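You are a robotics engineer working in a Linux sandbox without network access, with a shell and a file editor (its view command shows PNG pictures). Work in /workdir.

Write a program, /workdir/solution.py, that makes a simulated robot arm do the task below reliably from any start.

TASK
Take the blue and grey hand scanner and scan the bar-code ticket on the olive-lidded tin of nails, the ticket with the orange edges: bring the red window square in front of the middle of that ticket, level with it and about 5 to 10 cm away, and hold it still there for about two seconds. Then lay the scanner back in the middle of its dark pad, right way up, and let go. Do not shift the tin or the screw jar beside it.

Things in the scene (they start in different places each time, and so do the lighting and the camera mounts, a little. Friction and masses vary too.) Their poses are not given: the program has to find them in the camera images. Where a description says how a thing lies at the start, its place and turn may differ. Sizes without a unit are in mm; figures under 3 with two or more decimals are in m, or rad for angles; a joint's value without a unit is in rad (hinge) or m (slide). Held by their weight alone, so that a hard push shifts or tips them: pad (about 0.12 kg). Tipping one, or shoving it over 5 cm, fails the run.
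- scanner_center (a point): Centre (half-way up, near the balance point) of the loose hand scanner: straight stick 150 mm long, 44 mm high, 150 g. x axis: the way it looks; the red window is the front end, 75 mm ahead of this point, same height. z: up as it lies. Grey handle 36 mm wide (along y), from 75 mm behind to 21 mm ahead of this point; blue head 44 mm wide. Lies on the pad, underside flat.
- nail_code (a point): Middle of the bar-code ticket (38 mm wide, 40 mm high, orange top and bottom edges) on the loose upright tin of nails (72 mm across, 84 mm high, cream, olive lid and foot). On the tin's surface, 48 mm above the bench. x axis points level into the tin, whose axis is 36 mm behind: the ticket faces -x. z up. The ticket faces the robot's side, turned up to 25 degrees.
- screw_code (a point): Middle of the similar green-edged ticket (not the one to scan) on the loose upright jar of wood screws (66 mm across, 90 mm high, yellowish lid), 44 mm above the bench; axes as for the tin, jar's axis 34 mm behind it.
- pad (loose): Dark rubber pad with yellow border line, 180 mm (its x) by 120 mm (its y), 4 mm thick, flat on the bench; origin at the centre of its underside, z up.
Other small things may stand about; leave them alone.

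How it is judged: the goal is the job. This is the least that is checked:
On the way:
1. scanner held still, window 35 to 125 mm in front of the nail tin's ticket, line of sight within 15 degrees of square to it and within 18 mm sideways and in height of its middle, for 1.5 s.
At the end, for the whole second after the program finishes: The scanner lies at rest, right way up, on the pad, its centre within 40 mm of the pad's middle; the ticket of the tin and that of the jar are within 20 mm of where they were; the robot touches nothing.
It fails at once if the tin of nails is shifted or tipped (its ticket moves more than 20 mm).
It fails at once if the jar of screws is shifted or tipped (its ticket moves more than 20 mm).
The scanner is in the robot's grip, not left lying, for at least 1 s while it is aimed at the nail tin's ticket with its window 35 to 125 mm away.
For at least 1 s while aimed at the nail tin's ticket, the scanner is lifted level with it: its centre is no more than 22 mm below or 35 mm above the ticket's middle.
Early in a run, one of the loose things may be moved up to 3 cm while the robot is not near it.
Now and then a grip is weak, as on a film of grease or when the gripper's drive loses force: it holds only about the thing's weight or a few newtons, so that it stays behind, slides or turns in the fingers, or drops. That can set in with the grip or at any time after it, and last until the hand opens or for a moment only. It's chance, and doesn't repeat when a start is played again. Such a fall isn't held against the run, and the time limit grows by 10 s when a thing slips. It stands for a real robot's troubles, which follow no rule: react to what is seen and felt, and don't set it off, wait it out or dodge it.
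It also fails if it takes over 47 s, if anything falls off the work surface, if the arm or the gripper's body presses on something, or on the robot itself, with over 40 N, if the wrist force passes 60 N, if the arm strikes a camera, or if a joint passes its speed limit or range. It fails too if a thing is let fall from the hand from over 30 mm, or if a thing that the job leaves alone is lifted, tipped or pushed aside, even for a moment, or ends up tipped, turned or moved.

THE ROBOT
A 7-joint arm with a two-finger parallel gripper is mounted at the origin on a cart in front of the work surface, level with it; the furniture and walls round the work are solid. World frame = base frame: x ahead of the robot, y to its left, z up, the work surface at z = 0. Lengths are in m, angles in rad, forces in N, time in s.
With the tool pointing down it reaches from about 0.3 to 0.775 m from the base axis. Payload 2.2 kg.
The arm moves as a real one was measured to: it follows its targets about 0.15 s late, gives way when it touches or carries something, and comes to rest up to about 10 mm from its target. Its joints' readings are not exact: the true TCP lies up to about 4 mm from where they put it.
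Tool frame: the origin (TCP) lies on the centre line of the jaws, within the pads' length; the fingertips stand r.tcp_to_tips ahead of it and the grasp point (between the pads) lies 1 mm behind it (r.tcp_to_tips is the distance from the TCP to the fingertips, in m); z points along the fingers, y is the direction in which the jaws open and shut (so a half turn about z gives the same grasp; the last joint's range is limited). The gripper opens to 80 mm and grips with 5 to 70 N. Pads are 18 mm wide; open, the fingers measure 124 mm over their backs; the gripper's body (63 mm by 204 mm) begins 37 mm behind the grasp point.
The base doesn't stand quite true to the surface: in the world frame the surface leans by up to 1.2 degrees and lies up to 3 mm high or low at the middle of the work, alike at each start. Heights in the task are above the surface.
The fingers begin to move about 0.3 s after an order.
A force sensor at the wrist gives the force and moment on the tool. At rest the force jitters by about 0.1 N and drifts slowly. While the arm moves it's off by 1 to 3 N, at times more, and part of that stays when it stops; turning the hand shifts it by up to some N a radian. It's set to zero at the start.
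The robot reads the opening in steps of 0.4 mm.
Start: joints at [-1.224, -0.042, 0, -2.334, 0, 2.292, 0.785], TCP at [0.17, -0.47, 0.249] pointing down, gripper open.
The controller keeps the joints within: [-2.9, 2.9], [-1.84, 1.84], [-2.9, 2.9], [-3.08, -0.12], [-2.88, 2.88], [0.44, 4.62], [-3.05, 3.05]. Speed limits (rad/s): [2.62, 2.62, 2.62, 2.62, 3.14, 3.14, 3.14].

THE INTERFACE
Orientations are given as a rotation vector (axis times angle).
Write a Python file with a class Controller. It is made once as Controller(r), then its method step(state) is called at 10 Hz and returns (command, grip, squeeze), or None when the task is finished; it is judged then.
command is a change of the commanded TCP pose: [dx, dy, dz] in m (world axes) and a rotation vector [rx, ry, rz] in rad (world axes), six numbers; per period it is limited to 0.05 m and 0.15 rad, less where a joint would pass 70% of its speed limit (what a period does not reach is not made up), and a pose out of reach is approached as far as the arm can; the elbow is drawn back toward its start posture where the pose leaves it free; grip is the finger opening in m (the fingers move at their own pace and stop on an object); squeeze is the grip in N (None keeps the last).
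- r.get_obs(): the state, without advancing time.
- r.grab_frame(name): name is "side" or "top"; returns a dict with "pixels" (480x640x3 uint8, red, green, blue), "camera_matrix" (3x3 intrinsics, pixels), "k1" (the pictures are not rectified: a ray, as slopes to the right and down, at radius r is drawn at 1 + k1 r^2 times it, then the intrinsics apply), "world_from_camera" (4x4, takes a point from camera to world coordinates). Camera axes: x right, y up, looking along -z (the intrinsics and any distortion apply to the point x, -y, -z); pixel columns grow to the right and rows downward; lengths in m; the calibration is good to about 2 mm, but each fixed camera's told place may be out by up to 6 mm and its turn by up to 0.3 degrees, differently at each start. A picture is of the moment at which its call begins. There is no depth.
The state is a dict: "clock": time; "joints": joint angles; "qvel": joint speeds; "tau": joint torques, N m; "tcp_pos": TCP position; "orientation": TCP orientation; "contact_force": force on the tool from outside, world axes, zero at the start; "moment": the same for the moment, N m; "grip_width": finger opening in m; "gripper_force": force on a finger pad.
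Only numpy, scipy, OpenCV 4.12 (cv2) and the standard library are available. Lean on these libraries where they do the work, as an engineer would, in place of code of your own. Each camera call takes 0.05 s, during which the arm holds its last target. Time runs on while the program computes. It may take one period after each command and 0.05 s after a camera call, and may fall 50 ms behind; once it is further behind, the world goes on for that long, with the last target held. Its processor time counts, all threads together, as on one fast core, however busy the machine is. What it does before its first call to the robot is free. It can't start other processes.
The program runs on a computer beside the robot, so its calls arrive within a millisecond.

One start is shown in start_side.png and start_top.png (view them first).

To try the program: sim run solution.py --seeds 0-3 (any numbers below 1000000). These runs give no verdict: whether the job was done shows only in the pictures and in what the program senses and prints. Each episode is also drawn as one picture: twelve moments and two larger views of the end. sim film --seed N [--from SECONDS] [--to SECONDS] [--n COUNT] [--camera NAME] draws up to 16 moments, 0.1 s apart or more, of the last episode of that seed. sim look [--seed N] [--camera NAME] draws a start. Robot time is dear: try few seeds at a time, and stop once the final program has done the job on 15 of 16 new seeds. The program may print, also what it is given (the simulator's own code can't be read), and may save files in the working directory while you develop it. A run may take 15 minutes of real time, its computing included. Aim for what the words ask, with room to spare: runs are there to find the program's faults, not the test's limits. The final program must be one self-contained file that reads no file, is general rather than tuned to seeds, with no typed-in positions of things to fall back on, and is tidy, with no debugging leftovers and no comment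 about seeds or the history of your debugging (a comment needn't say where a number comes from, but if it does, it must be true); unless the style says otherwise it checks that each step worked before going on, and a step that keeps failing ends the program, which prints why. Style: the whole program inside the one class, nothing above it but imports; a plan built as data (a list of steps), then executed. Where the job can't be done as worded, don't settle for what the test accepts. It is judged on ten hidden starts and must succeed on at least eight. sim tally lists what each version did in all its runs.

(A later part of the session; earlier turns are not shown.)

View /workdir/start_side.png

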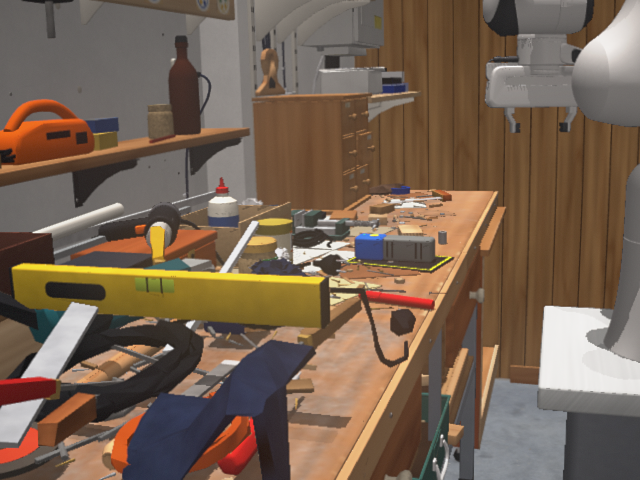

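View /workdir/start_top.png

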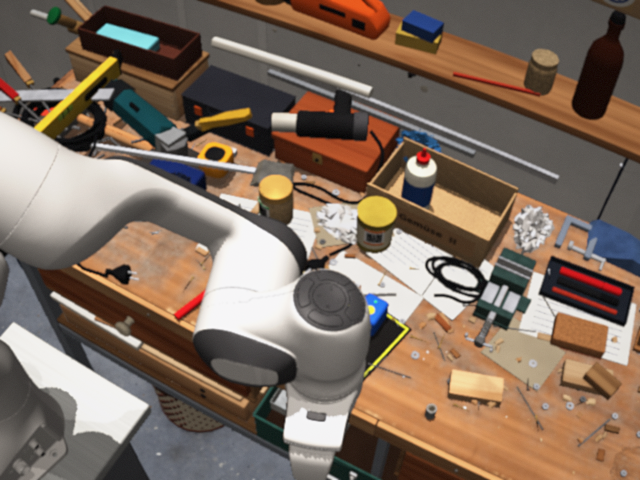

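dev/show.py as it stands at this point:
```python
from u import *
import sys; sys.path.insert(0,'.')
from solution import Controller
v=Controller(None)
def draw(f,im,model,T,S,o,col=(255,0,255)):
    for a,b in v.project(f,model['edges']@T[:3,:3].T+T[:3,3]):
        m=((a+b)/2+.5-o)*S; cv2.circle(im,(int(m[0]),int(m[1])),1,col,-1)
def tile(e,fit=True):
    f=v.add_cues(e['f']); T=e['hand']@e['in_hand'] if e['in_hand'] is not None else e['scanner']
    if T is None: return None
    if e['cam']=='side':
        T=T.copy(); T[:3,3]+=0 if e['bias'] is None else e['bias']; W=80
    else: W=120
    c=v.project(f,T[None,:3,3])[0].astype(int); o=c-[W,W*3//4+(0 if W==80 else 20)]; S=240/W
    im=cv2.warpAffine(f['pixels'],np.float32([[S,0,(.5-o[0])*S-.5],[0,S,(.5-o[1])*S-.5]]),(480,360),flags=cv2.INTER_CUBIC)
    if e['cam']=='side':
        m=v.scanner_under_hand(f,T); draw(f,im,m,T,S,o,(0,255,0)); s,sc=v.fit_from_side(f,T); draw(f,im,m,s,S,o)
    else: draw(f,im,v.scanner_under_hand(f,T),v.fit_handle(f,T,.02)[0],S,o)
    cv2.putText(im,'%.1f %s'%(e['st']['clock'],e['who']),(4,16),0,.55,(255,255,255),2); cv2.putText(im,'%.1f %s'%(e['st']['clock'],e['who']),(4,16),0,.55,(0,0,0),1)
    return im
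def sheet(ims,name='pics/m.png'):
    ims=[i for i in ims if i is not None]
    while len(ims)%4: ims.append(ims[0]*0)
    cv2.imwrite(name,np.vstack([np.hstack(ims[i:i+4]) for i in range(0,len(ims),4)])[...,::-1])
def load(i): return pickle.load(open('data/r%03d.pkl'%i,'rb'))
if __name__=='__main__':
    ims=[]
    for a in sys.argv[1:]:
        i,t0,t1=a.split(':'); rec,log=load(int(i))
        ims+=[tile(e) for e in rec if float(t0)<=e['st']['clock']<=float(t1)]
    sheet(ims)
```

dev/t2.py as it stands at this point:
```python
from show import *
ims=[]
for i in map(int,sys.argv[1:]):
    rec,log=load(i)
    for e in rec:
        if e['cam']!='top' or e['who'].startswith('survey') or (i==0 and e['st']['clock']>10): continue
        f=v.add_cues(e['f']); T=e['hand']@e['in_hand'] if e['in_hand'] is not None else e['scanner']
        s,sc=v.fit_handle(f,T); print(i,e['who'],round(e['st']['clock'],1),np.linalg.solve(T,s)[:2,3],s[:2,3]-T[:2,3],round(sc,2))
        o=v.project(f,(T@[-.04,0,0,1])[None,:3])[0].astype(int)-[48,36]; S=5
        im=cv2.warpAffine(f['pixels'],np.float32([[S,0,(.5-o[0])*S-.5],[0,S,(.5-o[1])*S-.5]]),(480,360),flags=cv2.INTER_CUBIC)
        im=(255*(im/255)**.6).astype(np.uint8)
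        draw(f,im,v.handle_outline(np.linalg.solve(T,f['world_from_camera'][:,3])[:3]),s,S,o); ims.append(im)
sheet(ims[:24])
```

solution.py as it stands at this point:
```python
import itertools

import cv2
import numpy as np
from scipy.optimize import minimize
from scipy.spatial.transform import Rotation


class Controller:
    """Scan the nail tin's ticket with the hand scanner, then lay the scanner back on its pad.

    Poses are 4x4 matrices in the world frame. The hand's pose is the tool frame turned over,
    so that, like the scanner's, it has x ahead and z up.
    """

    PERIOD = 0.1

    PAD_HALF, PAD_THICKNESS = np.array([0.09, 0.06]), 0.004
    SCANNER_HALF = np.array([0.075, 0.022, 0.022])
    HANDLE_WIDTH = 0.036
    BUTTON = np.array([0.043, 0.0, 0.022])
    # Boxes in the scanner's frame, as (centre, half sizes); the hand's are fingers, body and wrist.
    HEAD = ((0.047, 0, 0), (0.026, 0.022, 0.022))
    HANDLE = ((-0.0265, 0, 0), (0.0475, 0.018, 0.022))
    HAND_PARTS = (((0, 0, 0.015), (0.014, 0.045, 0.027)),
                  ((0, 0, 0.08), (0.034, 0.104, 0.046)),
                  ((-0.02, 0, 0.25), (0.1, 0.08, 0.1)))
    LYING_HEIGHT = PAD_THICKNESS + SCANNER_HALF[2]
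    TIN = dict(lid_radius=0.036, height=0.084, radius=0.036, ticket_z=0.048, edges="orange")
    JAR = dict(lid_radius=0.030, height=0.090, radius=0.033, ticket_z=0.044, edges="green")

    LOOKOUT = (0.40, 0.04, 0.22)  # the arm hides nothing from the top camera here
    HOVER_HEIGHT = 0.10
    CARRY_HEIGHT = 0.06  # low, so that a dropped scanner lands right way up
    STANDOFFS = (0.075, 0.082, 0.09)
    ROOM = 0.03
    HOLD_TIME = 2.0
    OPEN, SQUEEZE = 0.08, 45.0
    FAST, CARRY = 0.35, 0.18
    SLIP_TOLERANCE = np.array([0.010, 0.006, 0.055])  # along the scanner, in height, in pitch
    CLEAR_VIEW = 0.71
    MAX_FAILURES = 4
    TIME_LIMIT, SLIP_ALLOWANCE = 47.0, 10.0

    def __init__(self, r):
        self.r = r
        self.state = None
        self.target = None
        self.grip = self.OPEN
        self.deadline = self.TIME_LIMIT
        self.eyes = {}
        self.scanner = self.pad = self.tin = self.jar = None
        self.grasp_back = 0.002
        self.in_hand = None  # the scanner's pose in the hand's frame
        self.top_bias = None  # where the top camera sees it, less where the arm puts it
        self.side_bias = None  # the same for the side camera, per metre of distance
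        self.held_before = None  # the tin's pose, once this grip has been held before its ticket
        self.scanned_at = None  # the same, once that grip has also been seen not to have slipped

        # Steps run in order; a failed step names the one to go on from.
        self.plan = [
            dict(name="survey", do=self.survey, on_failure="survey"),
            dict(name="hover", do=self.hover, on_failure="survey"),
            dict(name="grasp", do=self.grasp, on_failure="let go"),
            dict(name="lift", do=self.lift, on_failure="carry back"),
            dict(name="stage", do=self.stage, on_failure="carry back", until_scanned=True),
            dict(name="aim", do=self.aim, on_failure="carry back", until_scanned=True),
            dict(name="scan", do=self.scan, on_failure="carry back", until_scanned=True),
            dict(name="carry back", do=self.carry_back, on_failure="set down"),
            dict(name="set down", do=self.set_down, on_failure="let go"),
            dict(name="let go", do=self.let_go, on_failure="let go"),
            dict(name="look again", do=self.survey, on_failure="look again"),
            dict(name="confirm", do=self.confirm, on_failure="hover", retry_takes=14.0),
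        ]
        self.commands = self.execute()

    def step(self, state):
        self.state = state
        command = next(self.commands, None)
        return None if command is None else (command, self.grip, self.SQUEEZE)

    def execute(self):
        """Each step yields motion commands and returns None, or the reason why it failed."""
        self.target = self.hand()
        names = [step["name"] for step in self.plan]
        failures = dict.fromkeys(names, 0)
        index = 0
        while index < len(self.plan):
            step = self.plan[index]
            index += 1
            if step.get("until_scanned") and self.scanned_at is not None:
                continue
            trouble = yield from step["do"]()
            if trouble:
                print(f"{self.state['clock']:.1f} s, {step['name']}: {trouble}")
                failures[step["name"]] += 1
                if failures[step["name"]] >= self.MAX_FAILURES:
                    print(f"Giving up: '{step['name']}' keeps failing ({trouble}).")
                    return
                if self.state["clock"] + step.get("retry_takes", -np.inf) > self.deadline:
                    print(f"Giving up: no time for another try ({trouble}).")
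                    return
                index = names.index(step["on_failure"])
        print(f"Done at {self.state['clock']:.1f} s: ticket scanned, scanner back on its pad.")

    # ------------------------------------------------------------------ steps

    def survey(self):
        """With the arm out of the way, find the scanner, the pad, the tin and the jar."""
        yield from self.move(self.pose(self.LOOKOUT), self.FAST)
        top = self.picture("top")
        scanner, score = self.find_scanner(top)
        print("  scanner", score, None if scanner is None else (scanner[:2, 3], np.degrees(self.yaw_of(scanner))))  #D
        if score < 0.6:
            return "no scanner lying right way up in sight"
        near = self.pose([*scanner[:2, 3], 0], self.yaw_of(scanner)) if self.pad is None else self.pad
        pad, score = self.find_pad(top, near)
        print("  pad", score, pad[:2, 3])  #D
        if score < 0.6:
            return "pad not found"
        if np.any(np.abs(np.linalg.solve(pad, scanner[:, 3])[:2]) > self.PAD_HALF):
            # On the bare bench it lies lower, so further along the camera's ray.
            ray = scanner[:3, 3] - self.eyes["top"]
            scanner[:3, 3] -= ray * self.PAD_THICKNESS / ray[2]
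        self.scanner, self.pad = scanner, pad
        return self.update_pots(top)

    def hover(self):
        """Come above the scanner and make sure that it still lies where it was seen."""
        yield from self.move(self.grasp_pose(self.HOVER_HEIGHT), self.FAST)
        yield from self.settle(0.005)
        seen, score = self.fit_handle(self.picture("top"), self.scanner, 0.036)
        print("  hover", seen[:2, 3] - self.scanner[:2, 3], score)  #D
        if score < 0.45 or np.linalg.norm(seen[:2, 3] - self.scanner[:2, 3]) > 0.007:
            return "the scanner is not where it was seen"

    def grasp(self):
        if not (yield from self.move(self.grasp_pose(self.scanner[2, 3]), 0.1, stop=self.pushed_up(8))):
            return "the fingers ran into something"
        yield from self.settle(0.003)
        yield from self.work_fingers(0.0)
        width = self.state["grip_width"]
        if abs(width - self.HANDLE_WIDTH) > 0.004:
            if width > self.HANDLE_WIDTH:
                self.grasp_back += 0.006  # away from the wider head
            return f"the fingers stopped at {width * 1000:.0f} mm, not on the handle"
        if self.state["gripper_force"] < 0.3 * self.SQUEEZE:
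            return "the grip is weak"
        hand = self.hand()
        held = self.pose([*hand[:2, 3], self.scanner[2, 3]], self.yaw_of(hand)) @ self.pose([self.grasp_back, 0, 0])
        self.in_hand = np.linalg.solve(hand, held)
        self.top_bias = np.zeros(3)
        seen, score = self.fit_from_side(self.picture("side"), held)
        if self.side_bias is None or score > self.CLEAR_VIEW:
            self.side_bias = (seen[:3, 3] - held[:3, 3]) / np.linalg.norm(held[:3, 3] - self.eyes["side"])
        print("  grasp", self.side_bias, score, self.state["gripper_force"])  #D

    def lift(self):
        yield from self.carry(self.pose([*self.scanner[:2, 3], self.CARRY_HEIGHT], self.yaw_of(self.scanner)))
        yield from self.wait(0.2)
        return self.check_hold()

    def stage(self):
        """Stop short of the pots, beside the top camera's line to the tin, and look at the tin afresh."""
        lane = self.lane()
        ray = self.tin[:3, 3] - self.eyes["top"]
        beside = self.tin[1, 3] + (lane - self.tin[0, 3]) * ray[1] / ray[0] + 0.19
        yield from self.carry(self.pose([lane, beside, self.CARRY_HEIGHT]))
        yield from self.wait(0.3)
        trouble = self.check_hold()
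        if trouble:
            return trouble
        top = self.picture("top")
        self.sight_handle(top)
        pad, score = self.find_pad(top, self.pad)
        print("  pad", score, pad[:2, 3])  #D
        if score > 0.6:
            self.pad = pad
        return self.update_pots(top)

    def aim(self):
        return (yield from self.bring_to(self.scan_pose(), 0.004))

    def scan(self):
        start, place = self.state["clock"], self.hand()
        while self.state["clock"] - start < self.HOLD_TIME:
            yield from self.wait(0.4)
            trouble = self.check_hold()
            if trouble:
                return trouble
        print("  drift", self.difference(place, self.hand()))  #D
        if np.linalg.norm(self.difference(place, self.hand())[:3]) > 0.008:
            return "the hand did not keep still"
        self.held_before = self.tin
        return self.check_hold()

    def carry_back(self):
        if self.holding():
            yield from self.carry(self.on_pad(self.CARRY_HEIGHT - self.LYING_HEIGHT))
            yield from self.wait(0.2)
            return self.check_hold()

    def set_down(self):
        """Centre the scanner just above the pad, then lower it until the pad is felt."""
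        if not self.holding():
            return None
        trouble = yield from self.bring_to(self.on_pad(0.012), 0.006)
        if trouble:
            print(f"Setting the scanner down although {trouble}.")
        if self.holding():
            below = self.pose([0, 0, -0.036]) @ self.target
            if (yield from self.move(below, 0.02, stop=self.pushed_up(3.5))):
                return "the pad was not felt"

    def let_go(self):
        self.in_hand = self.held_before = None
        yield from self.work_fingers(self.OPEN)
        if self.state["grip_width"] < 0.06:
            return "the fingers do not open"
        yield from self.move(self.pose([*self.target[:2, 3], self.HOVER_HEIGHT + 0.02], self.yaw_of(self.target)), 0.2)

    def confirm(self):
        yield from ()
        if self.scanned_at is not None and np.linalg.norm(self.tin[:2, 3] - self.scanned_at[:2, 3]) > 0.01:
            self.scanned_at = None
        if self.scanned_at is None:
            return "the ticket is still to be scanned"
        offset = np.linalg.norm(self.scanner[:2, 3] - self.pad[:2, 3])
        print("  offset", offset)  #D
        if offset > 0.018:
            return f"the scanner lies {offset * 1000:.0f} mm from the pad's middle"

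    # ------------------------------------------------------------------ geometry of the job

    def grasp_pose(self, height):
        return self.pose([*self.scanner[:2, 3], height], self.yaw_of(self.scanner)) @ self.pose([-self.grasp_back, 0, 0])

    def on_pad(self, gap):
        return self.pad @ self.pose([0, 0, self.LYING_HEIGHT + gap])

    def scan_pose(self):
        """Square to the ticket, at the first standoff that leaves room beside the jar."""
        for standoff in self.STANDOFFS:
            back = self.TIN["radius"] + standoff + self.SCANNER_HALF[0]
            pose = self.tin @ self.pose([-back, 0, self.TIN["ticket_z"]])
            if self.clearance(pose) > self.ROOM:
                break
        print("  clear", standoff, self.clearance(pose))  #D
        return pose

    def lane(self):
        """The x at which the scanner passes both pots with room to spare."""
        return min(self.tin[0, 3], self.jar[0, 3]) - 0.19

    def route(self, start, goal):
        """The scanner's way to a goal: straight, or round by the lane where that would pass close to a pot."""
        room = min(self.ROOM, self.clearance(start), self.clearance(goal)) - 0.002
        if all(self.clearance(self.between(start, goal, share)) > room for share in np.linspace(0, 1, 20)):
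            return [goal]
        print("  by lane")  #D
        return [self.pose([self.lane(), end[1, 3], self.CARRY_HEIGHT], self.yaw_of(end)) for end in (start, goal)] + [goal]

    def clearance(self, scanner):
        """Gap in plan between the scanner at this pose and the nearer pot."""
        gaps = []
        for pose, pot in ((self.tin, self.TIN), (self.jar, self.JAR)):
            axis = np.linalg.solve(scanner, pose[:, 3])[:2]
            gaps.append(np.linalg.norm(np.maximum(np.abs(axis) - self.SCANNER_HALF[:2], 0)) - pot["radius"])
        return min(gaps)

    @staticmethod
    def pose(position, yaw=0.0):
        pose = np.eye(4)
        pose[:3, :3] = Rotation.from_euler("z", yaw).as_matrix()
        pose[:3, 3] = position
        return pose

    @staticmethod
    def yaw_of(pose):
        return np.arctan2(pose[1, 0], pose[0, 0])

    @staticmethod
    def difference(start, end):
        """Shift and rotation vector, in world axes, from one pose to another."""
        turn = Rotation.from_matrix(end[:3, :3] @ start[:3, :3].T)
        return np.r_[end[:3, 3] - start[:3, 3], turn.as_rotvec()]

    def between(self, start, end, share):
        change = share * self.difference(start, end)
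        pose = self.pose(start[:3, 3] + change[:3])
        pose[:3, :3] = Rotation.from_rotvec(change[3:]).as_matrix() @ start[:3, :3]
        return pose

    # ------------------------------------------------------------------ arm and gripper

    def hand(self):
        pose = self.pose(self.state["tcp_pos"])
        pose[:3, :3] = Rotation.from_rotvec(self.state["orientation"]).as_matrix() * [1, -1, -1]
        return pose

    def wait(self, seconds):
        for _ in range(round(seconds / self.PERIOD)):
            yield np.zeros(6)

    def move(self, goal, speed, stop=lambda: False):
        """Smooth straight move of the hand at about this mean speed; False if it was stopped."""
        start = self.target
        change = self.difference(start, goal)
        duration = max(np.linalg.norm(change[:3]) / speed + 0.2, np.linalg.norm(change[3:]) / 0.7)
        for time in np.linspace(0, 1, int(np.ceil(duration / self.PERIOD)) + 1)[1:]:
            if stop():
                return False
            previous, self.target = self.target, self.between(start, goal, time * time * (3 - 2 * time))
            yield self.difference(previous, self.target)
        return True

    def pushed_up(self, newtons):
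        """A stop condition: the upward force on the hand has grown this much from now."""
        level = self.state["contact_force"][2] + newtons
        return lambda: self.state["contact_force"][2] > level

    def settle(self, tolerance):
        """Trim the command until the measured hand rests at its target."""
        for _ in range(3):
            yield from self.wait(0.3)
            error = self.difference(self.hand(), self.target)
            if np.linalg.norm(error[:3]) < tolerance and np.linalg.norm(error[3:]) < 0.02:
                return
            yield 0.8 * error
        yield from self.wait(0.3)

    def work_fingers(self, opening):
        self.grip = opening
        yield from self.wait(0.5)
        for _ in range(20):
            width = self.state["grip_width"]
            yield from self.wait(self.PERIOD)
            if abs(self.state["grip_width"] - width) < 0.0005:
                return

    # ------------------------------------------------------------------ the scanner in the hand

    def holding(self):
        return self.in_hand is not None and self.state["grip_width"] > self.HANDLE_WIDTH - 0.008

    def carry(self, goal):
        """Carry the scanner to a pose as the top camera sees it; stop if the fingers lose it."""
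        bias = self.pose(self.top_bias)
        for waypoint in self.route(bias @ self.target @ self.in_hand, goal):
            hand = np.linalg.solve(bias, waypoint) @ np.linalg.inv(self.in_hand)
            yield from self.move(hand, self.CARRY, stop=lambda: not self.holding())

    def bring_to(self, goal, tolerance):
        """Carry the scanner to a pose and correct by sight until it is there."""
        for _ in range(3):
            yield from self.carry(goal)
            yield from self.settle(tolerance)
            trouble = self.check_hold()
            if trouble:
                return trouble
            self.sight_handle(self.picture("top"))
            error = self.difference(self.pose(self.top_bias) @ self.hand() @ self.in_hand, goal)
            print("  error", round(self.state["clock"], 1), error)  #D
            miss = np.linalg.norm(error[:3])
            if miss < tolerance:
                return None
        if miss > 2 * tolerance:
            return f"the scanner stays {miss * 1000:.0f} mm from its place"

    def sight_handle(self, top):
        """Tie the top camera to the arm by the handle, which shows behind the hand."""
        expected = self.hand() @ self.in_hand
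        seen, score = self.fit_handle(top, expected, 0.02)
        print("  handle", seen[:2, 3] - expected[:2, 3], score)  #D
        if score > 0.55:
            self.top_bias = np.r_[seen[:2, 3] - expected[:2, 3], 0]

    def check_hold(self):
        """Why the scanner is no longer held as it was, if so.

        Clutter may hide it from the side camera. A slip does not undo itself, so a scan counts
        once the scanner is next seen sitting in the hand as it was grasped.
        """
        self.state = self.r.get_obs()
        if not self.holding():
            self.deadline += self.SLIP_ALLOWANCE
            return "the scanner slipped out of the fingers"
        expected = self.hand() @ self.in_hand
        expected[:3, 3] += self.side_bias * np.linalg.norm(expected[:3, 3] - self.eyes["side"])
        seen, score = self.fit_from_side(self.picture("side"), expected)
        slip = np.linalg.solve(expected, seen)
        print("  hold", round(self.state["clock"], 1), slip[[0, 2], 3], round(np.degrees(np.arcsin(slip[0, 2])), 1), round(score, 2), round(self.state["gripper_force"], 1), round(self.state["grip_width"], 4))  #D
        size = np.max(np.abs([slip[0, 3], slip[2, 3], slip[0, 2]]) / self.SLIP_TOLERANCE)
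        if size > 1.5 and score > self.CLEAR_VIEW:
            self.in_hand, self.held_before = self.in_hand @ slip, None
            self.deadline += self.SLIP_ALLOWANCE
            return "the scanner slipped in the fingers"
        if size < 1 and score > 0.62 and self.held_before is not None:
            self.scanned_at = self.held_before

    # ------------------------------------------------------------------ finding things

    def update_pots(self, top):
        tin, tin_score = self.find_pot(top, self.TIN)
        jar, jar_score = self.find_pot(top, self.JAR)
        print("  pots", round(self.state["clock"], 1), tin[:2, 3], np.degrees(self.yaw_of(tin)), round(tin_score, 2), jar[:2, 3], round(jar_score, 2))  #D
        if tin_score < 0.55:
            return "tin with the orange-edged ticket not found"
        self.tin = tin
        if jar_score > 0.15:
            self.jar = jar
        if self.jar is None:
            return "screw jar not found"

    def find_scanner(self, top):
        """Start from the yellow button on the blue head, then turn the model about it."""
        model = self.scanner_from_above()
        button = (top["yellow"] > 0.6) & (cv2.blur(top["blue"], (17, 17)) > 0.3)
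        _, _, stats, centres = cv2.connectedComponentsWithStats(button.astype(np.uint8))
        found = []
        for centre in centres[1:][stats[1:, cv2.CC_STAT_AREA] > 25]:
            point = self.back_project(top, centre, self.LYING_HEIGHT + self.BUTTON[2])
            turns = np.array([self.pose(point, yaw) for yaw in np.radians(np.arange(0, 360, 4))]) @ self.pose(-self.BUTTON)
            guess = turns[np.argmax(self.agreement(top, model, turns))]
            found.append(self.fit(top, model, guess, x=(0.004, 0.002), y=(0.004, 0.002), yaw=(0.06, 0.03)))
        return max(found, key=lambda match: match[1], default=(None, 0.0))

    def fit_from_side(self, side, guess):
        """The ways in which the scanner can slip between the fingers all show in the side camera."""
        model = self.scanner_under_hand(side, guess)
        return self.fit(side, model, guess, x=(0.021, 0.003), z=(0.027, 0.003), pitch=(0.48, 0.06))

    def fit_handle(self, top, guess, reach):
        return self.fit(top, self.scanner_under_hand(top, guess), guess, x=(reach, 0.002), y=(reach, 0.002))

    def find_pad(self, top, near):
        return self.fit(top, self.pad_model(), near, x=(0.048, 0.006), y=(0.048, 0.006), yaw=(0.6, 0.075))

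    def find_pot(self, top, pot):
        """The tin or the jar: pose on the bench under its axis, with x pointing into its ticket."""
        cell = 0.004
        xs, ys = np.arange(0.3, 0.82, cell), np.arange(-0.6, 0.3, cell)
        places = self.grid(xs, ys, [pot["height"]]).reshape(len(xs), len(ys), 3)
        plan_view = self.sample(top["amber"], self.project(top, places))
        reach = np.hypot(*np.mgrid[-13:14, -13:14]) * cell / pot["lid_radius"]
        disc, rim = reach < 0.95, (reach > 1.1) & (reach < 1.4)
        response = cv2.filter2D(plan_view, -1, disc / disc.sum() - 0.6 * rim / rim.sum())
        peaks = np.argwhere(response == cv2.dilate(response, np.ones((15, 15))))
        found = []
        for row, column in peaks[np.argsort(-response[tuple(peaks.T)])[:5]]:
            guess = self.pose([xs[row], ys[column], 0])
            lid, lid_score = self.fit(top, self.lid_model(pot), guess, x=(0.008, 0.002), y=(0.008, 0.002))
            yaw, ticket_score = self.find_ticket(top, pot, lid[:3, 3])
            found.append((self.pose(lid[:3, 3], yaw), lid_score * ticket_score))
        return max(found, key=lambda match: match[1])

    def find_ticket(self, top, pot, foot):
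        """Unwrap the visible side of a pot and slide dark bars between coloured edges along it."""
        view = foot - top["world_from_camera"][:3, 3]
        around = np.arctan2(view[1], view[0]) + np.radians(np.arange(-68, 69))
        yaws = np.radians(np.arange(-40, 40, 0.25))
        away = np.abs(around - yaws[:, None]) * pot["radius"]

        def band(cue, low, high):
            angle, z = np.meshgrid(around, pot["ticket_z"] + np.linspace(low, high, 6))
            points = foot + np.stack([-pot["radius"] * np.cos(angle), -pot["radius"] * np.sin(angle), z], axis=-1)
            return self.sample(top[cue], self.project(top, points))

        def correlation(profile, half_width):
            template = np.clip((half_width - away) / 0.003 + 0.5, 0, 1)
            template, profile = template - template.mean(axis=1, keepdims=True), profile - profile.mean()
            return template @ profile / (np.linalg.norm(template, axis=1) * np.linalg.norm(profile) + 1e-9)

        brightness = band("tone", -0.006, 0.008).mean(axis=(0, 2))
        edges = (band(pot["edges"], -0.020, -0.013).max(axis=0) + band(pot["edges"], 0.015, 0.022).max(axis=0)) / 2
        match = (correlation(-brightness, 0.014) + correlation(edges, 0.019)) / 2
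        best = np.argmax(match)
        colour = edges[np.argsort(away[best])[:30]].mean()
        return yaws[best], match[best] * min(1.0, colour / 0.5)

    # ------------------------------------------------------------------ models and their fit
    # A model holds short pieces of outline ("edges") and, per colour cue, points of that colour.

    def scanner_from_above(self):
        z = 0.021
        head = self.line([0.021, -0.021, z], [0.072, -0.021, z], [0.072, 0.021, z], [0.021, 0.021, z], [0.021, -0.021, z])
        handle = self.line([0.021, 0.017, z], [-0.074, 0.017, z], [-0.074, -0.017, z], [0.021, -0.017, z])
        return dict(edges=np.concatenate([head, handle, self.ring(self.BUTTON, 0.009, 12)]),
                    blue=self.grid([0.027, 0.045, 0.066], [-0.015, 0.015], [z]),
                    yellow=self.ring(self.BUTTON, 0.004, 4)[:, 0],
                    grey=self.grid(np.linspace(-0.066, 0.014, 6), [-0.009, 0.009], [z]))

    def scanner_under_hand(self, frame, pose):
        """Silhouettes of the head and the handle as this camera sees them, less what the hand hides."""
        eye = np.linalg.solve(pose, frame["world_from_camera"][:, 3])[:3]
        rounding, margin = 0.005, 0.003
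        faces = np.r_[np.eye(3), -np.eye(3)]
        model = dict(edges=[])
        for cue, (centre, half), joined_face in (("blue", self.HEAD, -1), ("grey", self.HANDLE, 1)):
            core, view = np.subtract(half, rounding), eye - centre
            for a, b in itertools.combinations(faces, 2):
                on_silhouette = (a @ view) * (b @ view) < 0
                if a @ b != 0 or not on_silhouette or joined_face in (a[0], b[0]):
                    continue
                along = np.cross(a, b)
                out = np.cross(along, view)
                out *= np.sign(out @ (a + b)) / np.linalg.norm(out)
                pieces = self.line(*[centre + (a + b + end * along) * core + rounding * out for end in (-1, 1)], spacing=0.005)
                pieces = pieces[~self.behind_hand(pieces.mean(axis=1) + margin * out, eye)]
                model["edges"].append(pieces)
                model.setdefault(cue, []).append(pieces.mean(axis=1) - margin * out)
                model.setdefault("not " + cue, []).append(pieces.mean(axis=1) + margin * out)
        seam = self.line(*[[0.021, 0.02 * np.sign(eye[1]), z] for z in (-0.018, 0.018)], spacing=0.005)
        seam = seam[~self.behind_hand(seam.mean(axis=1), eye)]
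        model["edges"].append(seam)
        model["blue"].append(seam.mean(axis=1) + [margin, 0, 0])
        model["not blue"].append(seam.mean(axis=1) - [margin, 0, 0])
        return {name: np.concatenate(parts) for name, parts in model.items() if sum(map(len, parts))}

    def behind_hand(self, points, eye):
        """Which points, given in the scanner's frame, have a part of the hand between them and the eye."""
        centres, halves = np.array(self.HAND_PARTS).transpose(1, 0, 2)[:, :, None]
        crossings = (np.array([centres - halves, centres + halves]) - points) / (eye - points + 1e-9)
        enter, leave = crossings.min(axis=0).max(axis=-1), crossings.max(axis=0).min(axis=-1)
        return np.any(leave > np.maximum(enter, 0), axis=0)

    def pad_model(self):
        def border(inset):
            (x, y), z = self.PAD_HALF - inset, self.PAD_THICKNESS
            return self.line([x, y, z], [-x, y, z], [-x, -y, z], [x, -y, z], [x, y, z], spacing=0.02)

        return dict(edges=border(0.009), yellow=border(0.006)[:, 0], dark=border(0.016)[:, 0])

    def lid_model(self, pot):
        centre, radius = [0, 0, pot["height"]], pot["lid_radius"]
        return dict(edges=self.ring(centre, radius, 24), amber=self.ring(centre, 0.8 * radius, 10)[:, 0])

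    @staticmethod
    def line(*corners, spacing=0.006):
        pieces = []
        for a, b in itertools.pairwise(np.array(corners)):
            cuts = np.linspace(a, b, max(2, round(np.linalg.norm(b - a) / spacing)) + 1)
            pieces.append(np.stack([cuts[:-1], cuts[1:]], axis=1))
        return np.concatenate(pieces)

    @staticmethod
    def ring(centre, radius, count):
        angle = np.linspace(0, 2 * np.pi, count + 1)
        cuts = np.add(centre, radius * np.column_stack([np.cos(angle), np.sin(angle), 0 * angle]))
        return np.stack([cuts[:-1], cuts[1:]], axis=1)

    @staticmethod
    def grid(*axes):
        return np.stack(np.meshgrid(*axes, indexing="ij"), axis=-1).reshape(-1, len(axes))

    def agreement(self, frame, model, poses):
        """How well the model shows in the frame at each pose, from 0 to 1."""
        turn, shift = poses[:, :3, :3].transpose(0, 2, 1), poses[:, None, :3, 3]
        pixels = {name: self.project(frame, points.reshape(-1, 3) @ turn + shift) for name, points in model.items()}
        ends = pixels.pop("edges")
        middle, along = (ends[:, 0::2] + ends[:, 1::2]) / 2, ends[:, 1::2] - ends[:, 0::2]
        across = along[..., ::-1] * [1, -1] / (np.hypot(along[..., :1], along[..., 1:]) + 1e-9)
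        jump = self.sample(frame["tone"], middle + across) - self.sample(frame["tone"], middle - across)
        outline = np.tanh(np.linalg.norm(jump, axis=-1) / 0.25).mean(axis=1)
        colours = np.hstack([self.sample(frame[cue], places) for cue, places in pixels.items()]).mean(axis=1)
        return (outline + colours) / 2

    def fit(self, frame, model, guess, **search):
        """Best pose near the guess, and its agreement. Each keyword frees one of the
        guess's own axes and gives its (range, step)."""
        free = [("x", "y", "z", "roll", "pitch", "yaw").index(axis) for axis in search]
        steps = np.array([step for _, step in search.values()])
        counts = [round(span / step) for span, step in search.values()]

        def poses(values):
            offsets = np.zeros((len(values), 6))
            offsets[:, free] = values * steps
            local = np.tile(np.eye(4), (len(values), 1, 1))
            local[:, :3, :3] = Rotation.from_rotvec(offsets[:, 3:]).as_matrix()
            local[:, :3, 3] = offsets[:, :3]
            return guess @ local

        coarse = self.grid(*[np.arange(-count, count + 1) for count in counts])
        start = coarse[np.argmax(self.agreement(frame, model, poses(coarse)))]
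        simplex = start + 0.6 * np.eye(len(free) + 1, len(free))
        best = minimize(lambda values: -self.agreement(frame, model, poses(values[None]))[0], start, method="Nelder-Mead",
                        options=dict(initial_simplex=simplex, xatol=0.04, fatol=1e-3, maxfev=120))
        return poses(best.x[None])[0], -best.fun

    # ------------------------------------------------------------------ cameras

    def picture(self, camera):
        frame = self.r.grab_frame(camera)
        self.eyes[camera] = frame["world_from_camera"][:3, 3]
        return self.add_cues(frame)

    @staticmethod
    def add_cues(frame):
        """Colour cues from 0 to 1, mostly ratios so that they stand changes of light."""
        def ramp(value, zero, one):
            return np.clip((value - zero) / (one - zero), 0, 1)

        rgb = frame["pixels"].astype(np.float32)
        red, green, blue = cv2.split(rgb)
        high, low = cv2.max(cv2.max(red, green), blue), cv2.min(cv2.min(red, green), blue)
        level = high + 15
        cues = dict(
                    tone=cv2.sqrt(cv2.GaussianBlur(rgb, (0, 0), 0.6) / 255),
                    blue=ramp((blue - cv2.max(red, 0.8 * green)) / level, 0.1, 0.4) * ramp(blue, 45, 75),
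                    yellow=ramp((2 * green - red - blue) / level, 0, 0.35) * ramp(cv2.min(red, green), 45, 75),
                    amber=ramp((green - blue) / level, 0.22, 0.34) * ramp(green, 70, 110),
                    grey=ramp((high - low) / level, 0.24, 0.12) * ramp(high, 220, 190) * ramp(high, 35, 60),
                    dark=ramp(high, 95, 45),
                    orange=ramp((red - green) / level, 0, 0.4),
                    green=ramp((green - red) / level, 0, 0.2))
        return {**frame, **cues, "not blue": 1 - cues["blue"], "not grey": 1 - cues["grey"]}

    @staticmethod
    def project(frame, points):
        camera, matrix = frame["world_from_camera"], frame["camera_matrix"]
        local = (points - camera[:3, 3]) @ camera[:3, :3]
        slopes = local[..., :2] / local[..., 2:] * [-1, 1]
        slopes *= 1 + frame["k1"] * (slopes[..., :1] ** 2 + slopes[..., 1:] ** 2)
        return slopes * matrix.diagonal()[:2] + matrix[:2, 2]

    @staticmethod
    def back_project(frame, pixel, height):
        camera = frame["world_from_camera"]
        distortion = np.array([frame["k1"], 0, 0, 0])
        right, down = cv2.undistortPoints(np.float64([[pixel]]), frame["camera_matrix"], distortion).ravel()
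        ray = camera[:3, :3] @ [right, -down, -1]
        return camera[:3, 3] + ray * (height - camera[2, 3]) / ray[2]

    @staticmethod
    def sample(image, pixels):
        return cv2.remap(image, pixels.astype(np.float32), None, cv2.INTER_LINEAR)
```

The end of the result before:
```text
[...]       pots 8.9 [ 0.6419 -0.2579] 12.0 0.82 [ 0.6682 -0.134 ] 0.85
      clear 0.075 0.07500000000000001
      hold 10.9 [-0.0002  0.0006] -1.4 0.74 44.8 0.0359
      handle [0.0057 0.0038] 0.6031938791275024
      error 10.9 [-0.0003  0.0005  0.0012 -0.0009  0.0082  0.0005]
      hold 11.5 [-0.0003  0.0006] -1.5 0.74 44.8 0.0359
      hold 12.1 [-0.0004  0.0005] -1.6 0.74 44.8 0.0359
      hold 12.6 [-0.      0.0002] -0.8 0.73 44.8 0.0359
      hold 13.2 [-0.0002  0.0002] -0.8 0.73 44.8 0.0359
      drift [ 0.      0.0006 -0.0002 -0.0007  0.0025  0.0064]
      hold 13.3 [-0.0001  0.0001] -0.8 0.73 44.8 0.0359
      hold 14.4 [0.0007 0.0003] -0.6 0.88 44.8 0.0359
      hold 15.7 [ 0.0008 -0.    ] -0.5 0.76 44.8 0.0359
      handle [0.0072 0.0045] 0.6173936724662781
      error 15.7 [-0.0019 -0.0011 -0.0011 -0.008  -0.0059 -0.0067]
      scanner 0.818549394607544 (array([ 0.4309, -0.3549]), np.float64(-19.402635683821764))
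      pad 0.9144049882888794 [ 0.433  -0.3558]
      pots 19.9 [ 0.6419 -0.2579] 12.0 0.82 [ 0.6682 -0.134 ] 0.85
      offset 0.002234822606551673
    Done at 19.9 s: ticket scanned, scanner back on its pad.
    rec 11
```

```bash
cd /workdir; cat > dev/t4.py <<'E'
from show import *
ims=[]
for i in map(int,sys.argv[1:]):
    rec,log=load(i); sc=[e for e in rec if e['who'].startswith('hover')][0]['scanner']
    for e in rec[:2]:
        f=v.add_cues(e['f']); o=v.project(f,sc[None,:3,3])[0].astype(int)-[80,60]; S=3
        im=cv2.warpAffine(f['pixels'],np.float32([[S,0,(.5-o[0])*S-.5],[0,S,(.5-o[1])*S-.5]]),(480,360),flags=cv2.INTER_CUBIC)
        if e is rec[0]: draw(f,im,v.scanner_from_above(),sc,S,o)
        else: s,c=v.fit_handle(f,sc,.036); draw(f,im,v.scanner_under_hand(f,sc),s,S,o); print(i,s[:2,3]-sc[:2,3],c,v.fit_handle(f,sc,.004)[1],f['pixels'][tuple(v.project(f,(sc@[-.075,0,0,1])[None,:3])[0,::-1].astype(int))])
        ims.append(im); ims.append(cv2.cvtColor((255*cv2.warpAffine(f['grey'],np.float32([[S,0,(.5-o[0])*S-.5],[0,S,(.5-o[1])*S-.5]]),(480,360))).astype(np.uint8),cv2.COLOR_GRAY2RGB))
sheet(ims)
E
python3 dev/t4.py 7 9 8 11 5
```

View /workdir/pics/m.png

```text
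7 [0.023  0.0078] 0.7694748044013977 0.6244609951972961 [41 37 37]
9 [0.0183 0.0042] 0.7484217882156372 0.7481277585029602 [35 35 33]
8 [0.0024 0.0007] 0.5833994746208191 0.5833994746208191 [49 45 43]
11 [0.0043 0.003 ] 0.635481595993042 0.635481595993042 [46 43 40]
5 [0.0028 0.0006] 0.6382560729980469 0.6382560729980469 [51 48 49]
```

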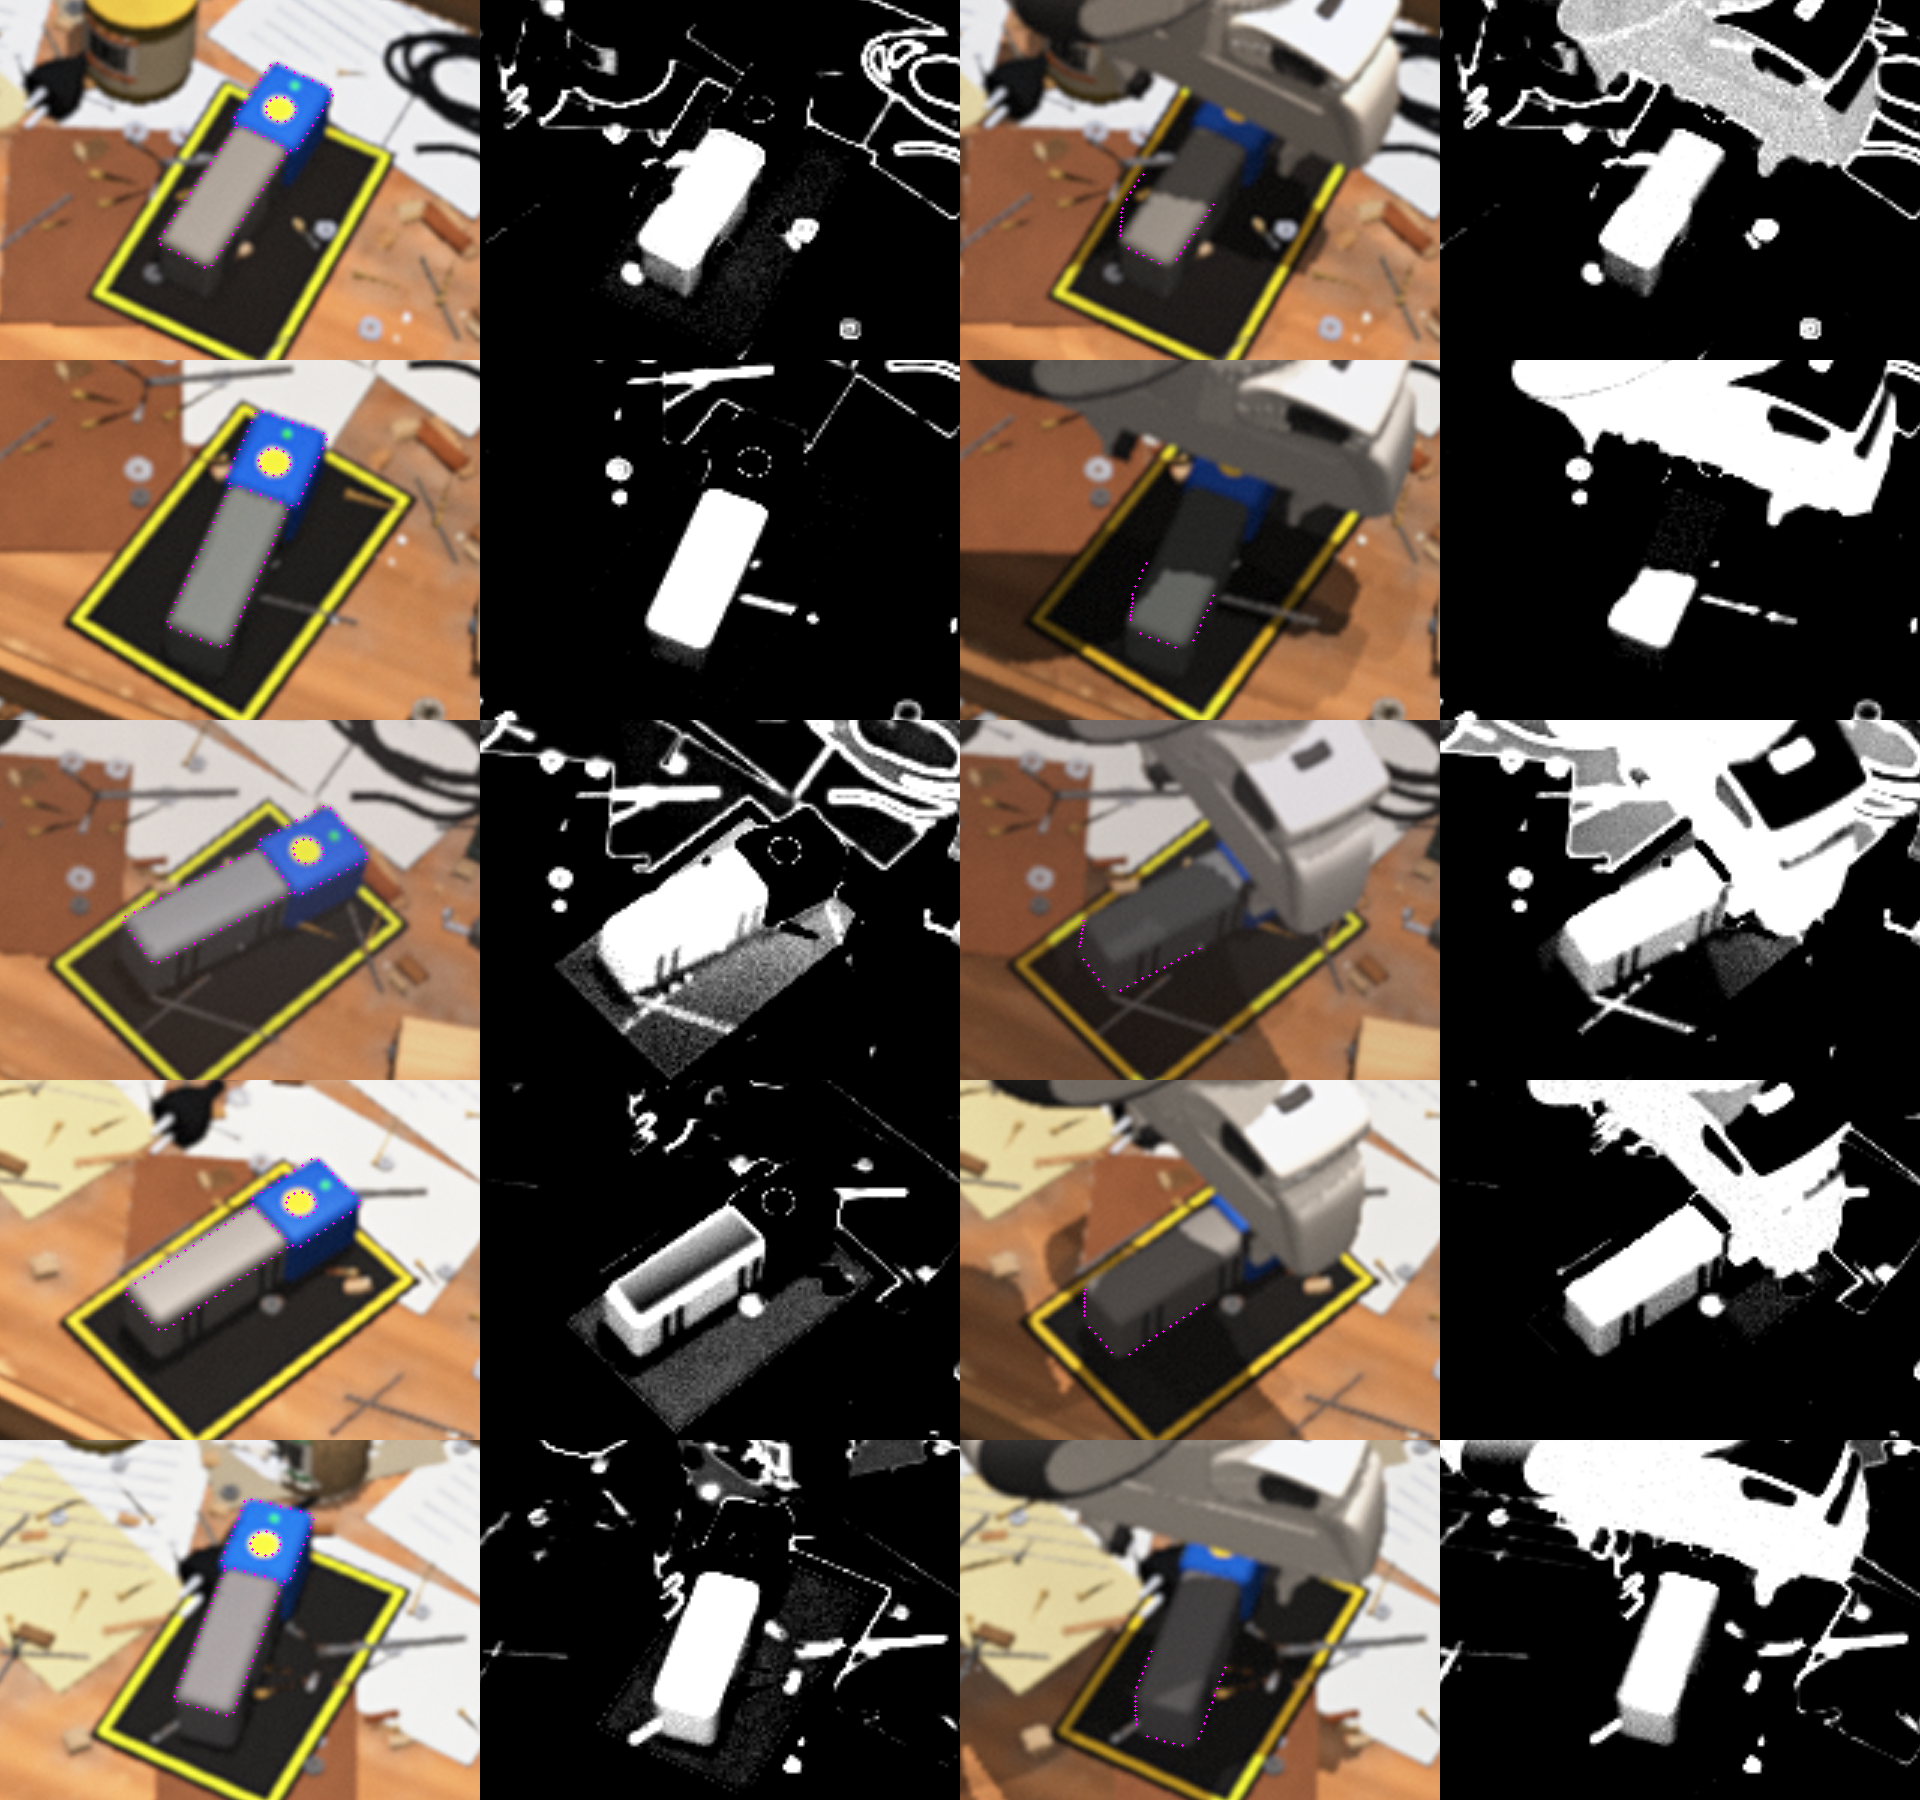

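```bash
cd /workdir; python3 - <<'E'
s=open('solution.py').read()
def rep(a,b):
    global s
    assert s.count(a)==1,a
    s=s.replace(a,b)
a=s.index('    def hover'); b=s.index('    def grasp(')
s=s[:a]+'''    def hover(self):
        """Come above the scanner and make sure that it still lies where it was seen."""
        earlier, self.last_reached = self.last_reached, self.scanner
        before, _ = self.fit_from_side(self.picture("side"), self.scanner)
        for self.grasp_back in np.arange(self.least_back, 0.04, 0.002):
            if self.body_clearance(self.scanner) > self.ROOM:
                break
        yield from self.move(self.grasp_pose(self.HOVER_HEIGHT), self.FAST)
        yield from self.settle(0.005)
        after, _ = self.fit_from_side(self.picture("side"), self.scanner)
        print("  hover", self.difference(before, after), _, self.grasp_back, self.body_clearance(self.scanner))  #D
        seen_twice = earlier is not None and np.linalg.norm(self.difference(earlier, self.scanner)[:3]) < 0.003
        if not seen_twice and np.linalg.norm(self.difference(before, after)[:3]) > 0.0025:
            return "the scanner is not where it was seen"

'''+s[b:]
rep("        self.grasp_back = 0.002\n","        self.last_reached = None\n        self.least_back = self.grasp_back = 0.002  # how far behind its centre the scanner is grasped\n")
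rep("self.grasp_back += 0.006","self.least_back = min(self.grasp_back + 0.006, 0.03)")
rep('''        return self.pad @ self.pose([0, 0, self.LYING_HEIGHT + gap])
''','''        """Over the pad's middle, turned no more than it takes to keep clear of the pots."""
        poses = [self.pad @ self.pose([0, 0, self.LYING_HEIGHT + gap], yaw) for yaw in (0, 0.1, -0.1, 0.2, -0.2, 0.3, -0.3)]
        return max(poses, key=lambda pose: min(self.clearance(pose), self.ROOM))
''')
a=s.index('        """Square to the ticket'); b=s.index('    def lane')
s=s[:a]+'''        """Square to the ticket, further back only if it takes that to keep clear of the jar."""
        reach = self.TIN["radius"] + self.SCANNER_HALF[0]
        poses = [self.tin @ self.pose([-reach - standoff, 0, self.TIN["ticket_z"]]) for standoff in self.STANDOFFS]
        return max(poses, key=lambda pose: min(self.clearance(pose), self.ROOM))

'''+s[b:]
a=s.index('    def clearance'); b=s.index('    @staticmethod\n    def pose(')
s=s[:a]+'''    def clearance(self, scanner):
        return min(self.gap_to_pots(scanner, self.SCANNER_HALF), self.body_clearance(scanner))

    def body_clearance(self, scanner):
        """The gripper's wide body comes down below the pots' lids, so it needs room too."""
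        return self.gap_to_pots(scanner @ self.pose([-self.grasp_back, 0, 0]), self.BODY[1])

    def gap_to_pots(self, box, half):
        """Gap in plan between a box and the nearer pot."""
        gaps = []
        for pose, pot in ((self.tin, self.TIN), (self.jar, self.JAR)):
            axis = np.linalg.solve(box, pose[:, 3])[:2]
            gaps.append(np.linalg.norm(np.maximum(np.abs(axis) - half[:2], 0)) - pot["radius"])
        return min(gaps)

'''+s[b:]
a=s.index("    # Boxes in the"); b=s.index("    LYING_HEIGHT =")
s=s[:a]+'''    # Boxes as (centre, half sizes): two in the scanner's frame, three in the hand's.
    HEAD = ((0.047, 0, 0), (0.026, 0.022, 0.022))
    HANDLE = ((-0.0265, 0, 0), (0.0475, 0.018, 0.022))
    FINGERS = ((0, 0, 0.015), (0.014, 0.045, 0.027))
    BODY = ((0, 0, 0.082), (0.032, 0.102, 0.046))
    WRIST = ((-0.02, 0, 0.25), (0.1, 0.08, 0.1))
'''+s[b:]
rep('''np.array(self.HAND_PARTS).transpose(1, 0, 2)[:, :, None]
''','''np.array([self.FINGERS, self.BODY, self.WRIST]).transpose(1, 0, 2)[:, :, None]
        centres = centres - [self.grasp_back, 0, 0]
''')
rep("- 0.19\n\n    def route","- 0.17\n\n    def route")
rep("HOVER_HEIGHT = 0.10","HOVER_HEIGHT = 0.11")
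rep("HOVER_HEIGHT + 0.02","HOVER_HEIGHT + 0.01")
rep("ROOM = 0.03","ROOM = 0.025")
rep('''    def fit_handle(self, top, guess, reach):
        return self.fit(top, self.scanner_under_hand(top, guess), guess, x=(reach, 0.002), y=(reach, 0.002))
''','''    def fit_handle(self, top, guess):
        """The rim of the top face joins the model: lit, it is plainer than the silhouette."""
        model = self.scanner_under_hand(top, guess)
        rim = self.line([0, 0.0165, 0.0205], [-0.073, 0.0165, 0.0205], [-0.073, -0.0165, 0.0205], [0, -0.0165, 0.0205])
        rim = rim[~self.behind_hand(rim.mean(axis=1), np.linalg.solve(guess, [*self.eyes["top"], 1])[:3])]
        model["edges"] = np.concatenate([model["edges"], rim])
        return self.fit(top, model, guess, x=(0.008, 0.002), y=(0.018, 0.002))
''')
rep("self.fit_handle(top, expected, 0.02)","self.fit_handle(top, expected)")
rep("        if score > 0.55:\n            self.top_bias","        if score > 0.5 and abs(np.linalg.solve(expected, seen)[0, 3]) < 0.012:\n            self.top_bias")
open('solution.py','w').write(s)
s=open('dev/show.py').read()
rep("v.fit_handle(f,T,.02)","v.fit_handle(f,T)")
rep("    if T is None: return None\n","    if T is None: return None\n    v.eyes[e['cam']]=f['world_from_camera'][:3,3]; v.grasp_back=0.002 if e['in_hand'] is None else e['in_hand'][0,3]\n")
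open('dev/show.py','w').write(s)
E
cat > dev/t5.py <<'E'
from show import *
for i in map(int,sys.argv[1:]):
    rec,log=load(i); print('run',i,np.percentile(rec[0]['f']['pixels'].max(2),[3,10,50]))
    for e in rec:
        if e['cam']!='top' or e['who'].startswith('survey') or (i in(0,2,7,9) and e['st']['clock']>11 and e['in_hand'] is None): continue
        f=v.add_cues(e['f']); v.eyes['top']=f['world_from_camera'][:3,3]
        T=e['hand']@e['in_hand'] if e['in_hand'] is not None else e['scanner']
        out=[]
        for off in([0,0,0],[.008,.008,0]):
            s,sc=v.fit_handle(f,T@v.pose(off)); out+=[(np.linalg.solve(T,s)[:2,3]*1000).round(1),round(sc,2)]
        print('   ',e['who'][:20].ljust(20),round(np.degrees(v.yaw_of(T))),*out,f['pixels'][tuple(v.project(f,(s@[-.075,0,0,1])[None,:3])[0,::-1].round().astype(int))])
E
python3 dev/t5.py 1 3 4 5 6 7 8 9 10 11
```

```text
run 1 [ 31.  53. 134.]
    hover<execute        -15 [1.6 0.5] 0.65 [1.7 0.5] 0.65 [50 48 46]
    grasp<execute        -15 [2.4 6.9] 0.65 [2.4 6.9] 0.65 [50 47 45]
    stage<execute        0 [4.5 8.4] 0.62 [4.7 8.2] 0.62 [61 58 56]
    aim<execute          20 [7.  9.8] 0.84 [7.  9.7] 0.84 [58 54 51]
    scan<execute         20 [6.7 9.7] 0.85 [6.8 9.7] 0.85 [55 53 50]
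run 3 [ 30.  53. 123.]
    hover<execute        8 [1.7 0.4] 0.6 [1.6 0.5] 0.6 [48 45 43]
    stage<execute        1 [3.4 4.7] 0.7 [3.4 4.6] 0.69 [54 51 48]
    bring_to<aim         -17 [1.4 7.9] 0.68 [1.3 7.9] 0.68 [51 48 46]
    bring_to<set_down    -4 [1.2 3.8] 0.59 [1.2 3.7] 0.59 [48 45 44]
run 4 [ 33.  57. 126.]
    hover<execute        -8 [1.7 0.4] 0.69 [1.7 0.4] 0.69 [53 51 52]
    stage<execute        1 [ 1.4 -3. ] 0.63 [ 1.2 -2.9] 0.64 [57 54 54]
    bring_to<aim         4 [ 2.4 -0.9] 0.61 [ 2.5 -1.1] 0.61 [56 53 53]
    bring_to<set_down    -2 [ 2.2 -1.5] 0.71 [ 2.3 -1.5] 0.7 [57 52 54]
run 5 [ 32.  57. 136.]
    hover<execute        8 [2.7 0.1] 0.64 [2.7 0.1] 0.63 [50 48 50]
    stage<execute        1 [ 5.4 -3.4] 0.62 [ 5.3 -3.4] 0.62 [52 48 49]
    bring_to<aim         -16 [ 6.4 -4.7] 0.65 [ 6.4 -4.8] 0.65 [48 47 47]
    bring_to<aim         -17 [ 6.6 -5.1] 0.64 [ 6.5 -5. ] 0.64 [46 43 45]
    bring_to<set_down    -4 [ 3.4 -2.6] 0.61 [ 3.2 -2.6] 0.61 [43 42 42]
    bring_to<set_down    -3 [ 5.  -1.2] 0.57 [ 4.8 -1.3] 0.59 [46 43 43]
    bring_to<set_down    -3 [ 3.2 -1.9] 0.61 [ 3.4 -2. ] 0.62 [45 42 42]
run 6 [ 35.  58. 133.]
    hover<execute        23 [ 0.6 -0.5] 0.68 [ 0.5 -0.5] 0.67 [50 50 49]
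    bring_to<set_down    14 [-0.1  0.4] 0.64 [0.  0.5] 0.64 [53 53 51]
    hover<execute        13 [0.8 0. ] 0.65 [0.9 0. ] 0.65 [52 52 49]
    stage<execute        1 [1.6 1. ] 0.58 [1.6 1. ] 0.58 [61 58 57]
    bring_to<aim         -22 [1.1 4.5] 0.64 [1.1 4.5] 0.64 [58 57 56]
    bring_to<set_down    13 [ 0.2 -0.5] 0.64 [ 0.4 -0.5] 0.64 [52 53 52]
    bring_to<set_down    14 [ 0.8 -0.4] 0.65 [ 0.9 -0.5] 0.65 [52 51 51]
run 7 [ 28.   49.9 125. ]
    hover<execute        -5 [7.5 1.3] 0.63 [7.5 1.2] 0.63 [44 41 38]
    hover<execute        -5 [7.5 1.6] 0.63 [7.5 1.5] 0.63 [45 42 40]
run 8 [ 34.  51. 116.]
    hover<execute        -29 [1.1 1.8] 0.57 [1.  1.8] 0.57 [49 44 43]
    stage<execute        0 [0.3 3.4] 0.62 [0.5 3.4] 0.62 [55 51 51]
    bring_to<aim         -5 [1.  3.9] 0.66 [1. 4.] 0.66 [58 54 54]
    bring_to<set_down    -20 [1.5 3.5] 0.59 [1.3 3.4] 0.59 [51 47 47]
run 9 [ 25.  44. 115.]
    hover<execute        2 [2.4 2. ] 0.59 [18.2  3.4] 0.7 [98 99 95]
    hover<execute        2 [2.3 1.9] 0.6 [19.1  3.2] 0.71 [ 99 100  96]
run 10 [ 34.  59. 141.]
    hover<execute        -17 [2.1 3. ] 0.71 [2.2 2.6] 0.7 [49 46 42]
    stage<execute        1 [2.2 0.4] 0.59 [2.3 0.2] 0.59 [62 60 55]
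    bring_to<aim         14 [ 1.  -0.6] 0.7 [ 0.8 -0.7] 0.71 [63 61 56]
    bring_to<set_down    -12 [2.4 0.1] 0.7 [2.5 0. ] 0.7 [51 49 46]
run 11 [ 29.  55. 130.]
    hover<execute        -23 [2.6 4.2] 0.61 [2.6 4.3] 0.61 [46 43 41]
    stage<execute        0 [6.2 3.6] 0.64 [6.  3.5] 0.64 [52 49 46]
    bring_to<aim         12 [5.9 2.2] 0.6 [5.8 2.2] 0.6 [50 47 45]
    bring_to<set_down    -20 [5.2 6.7] 0.59 [5.1 6.7] 0.6 [46 44 40]
```

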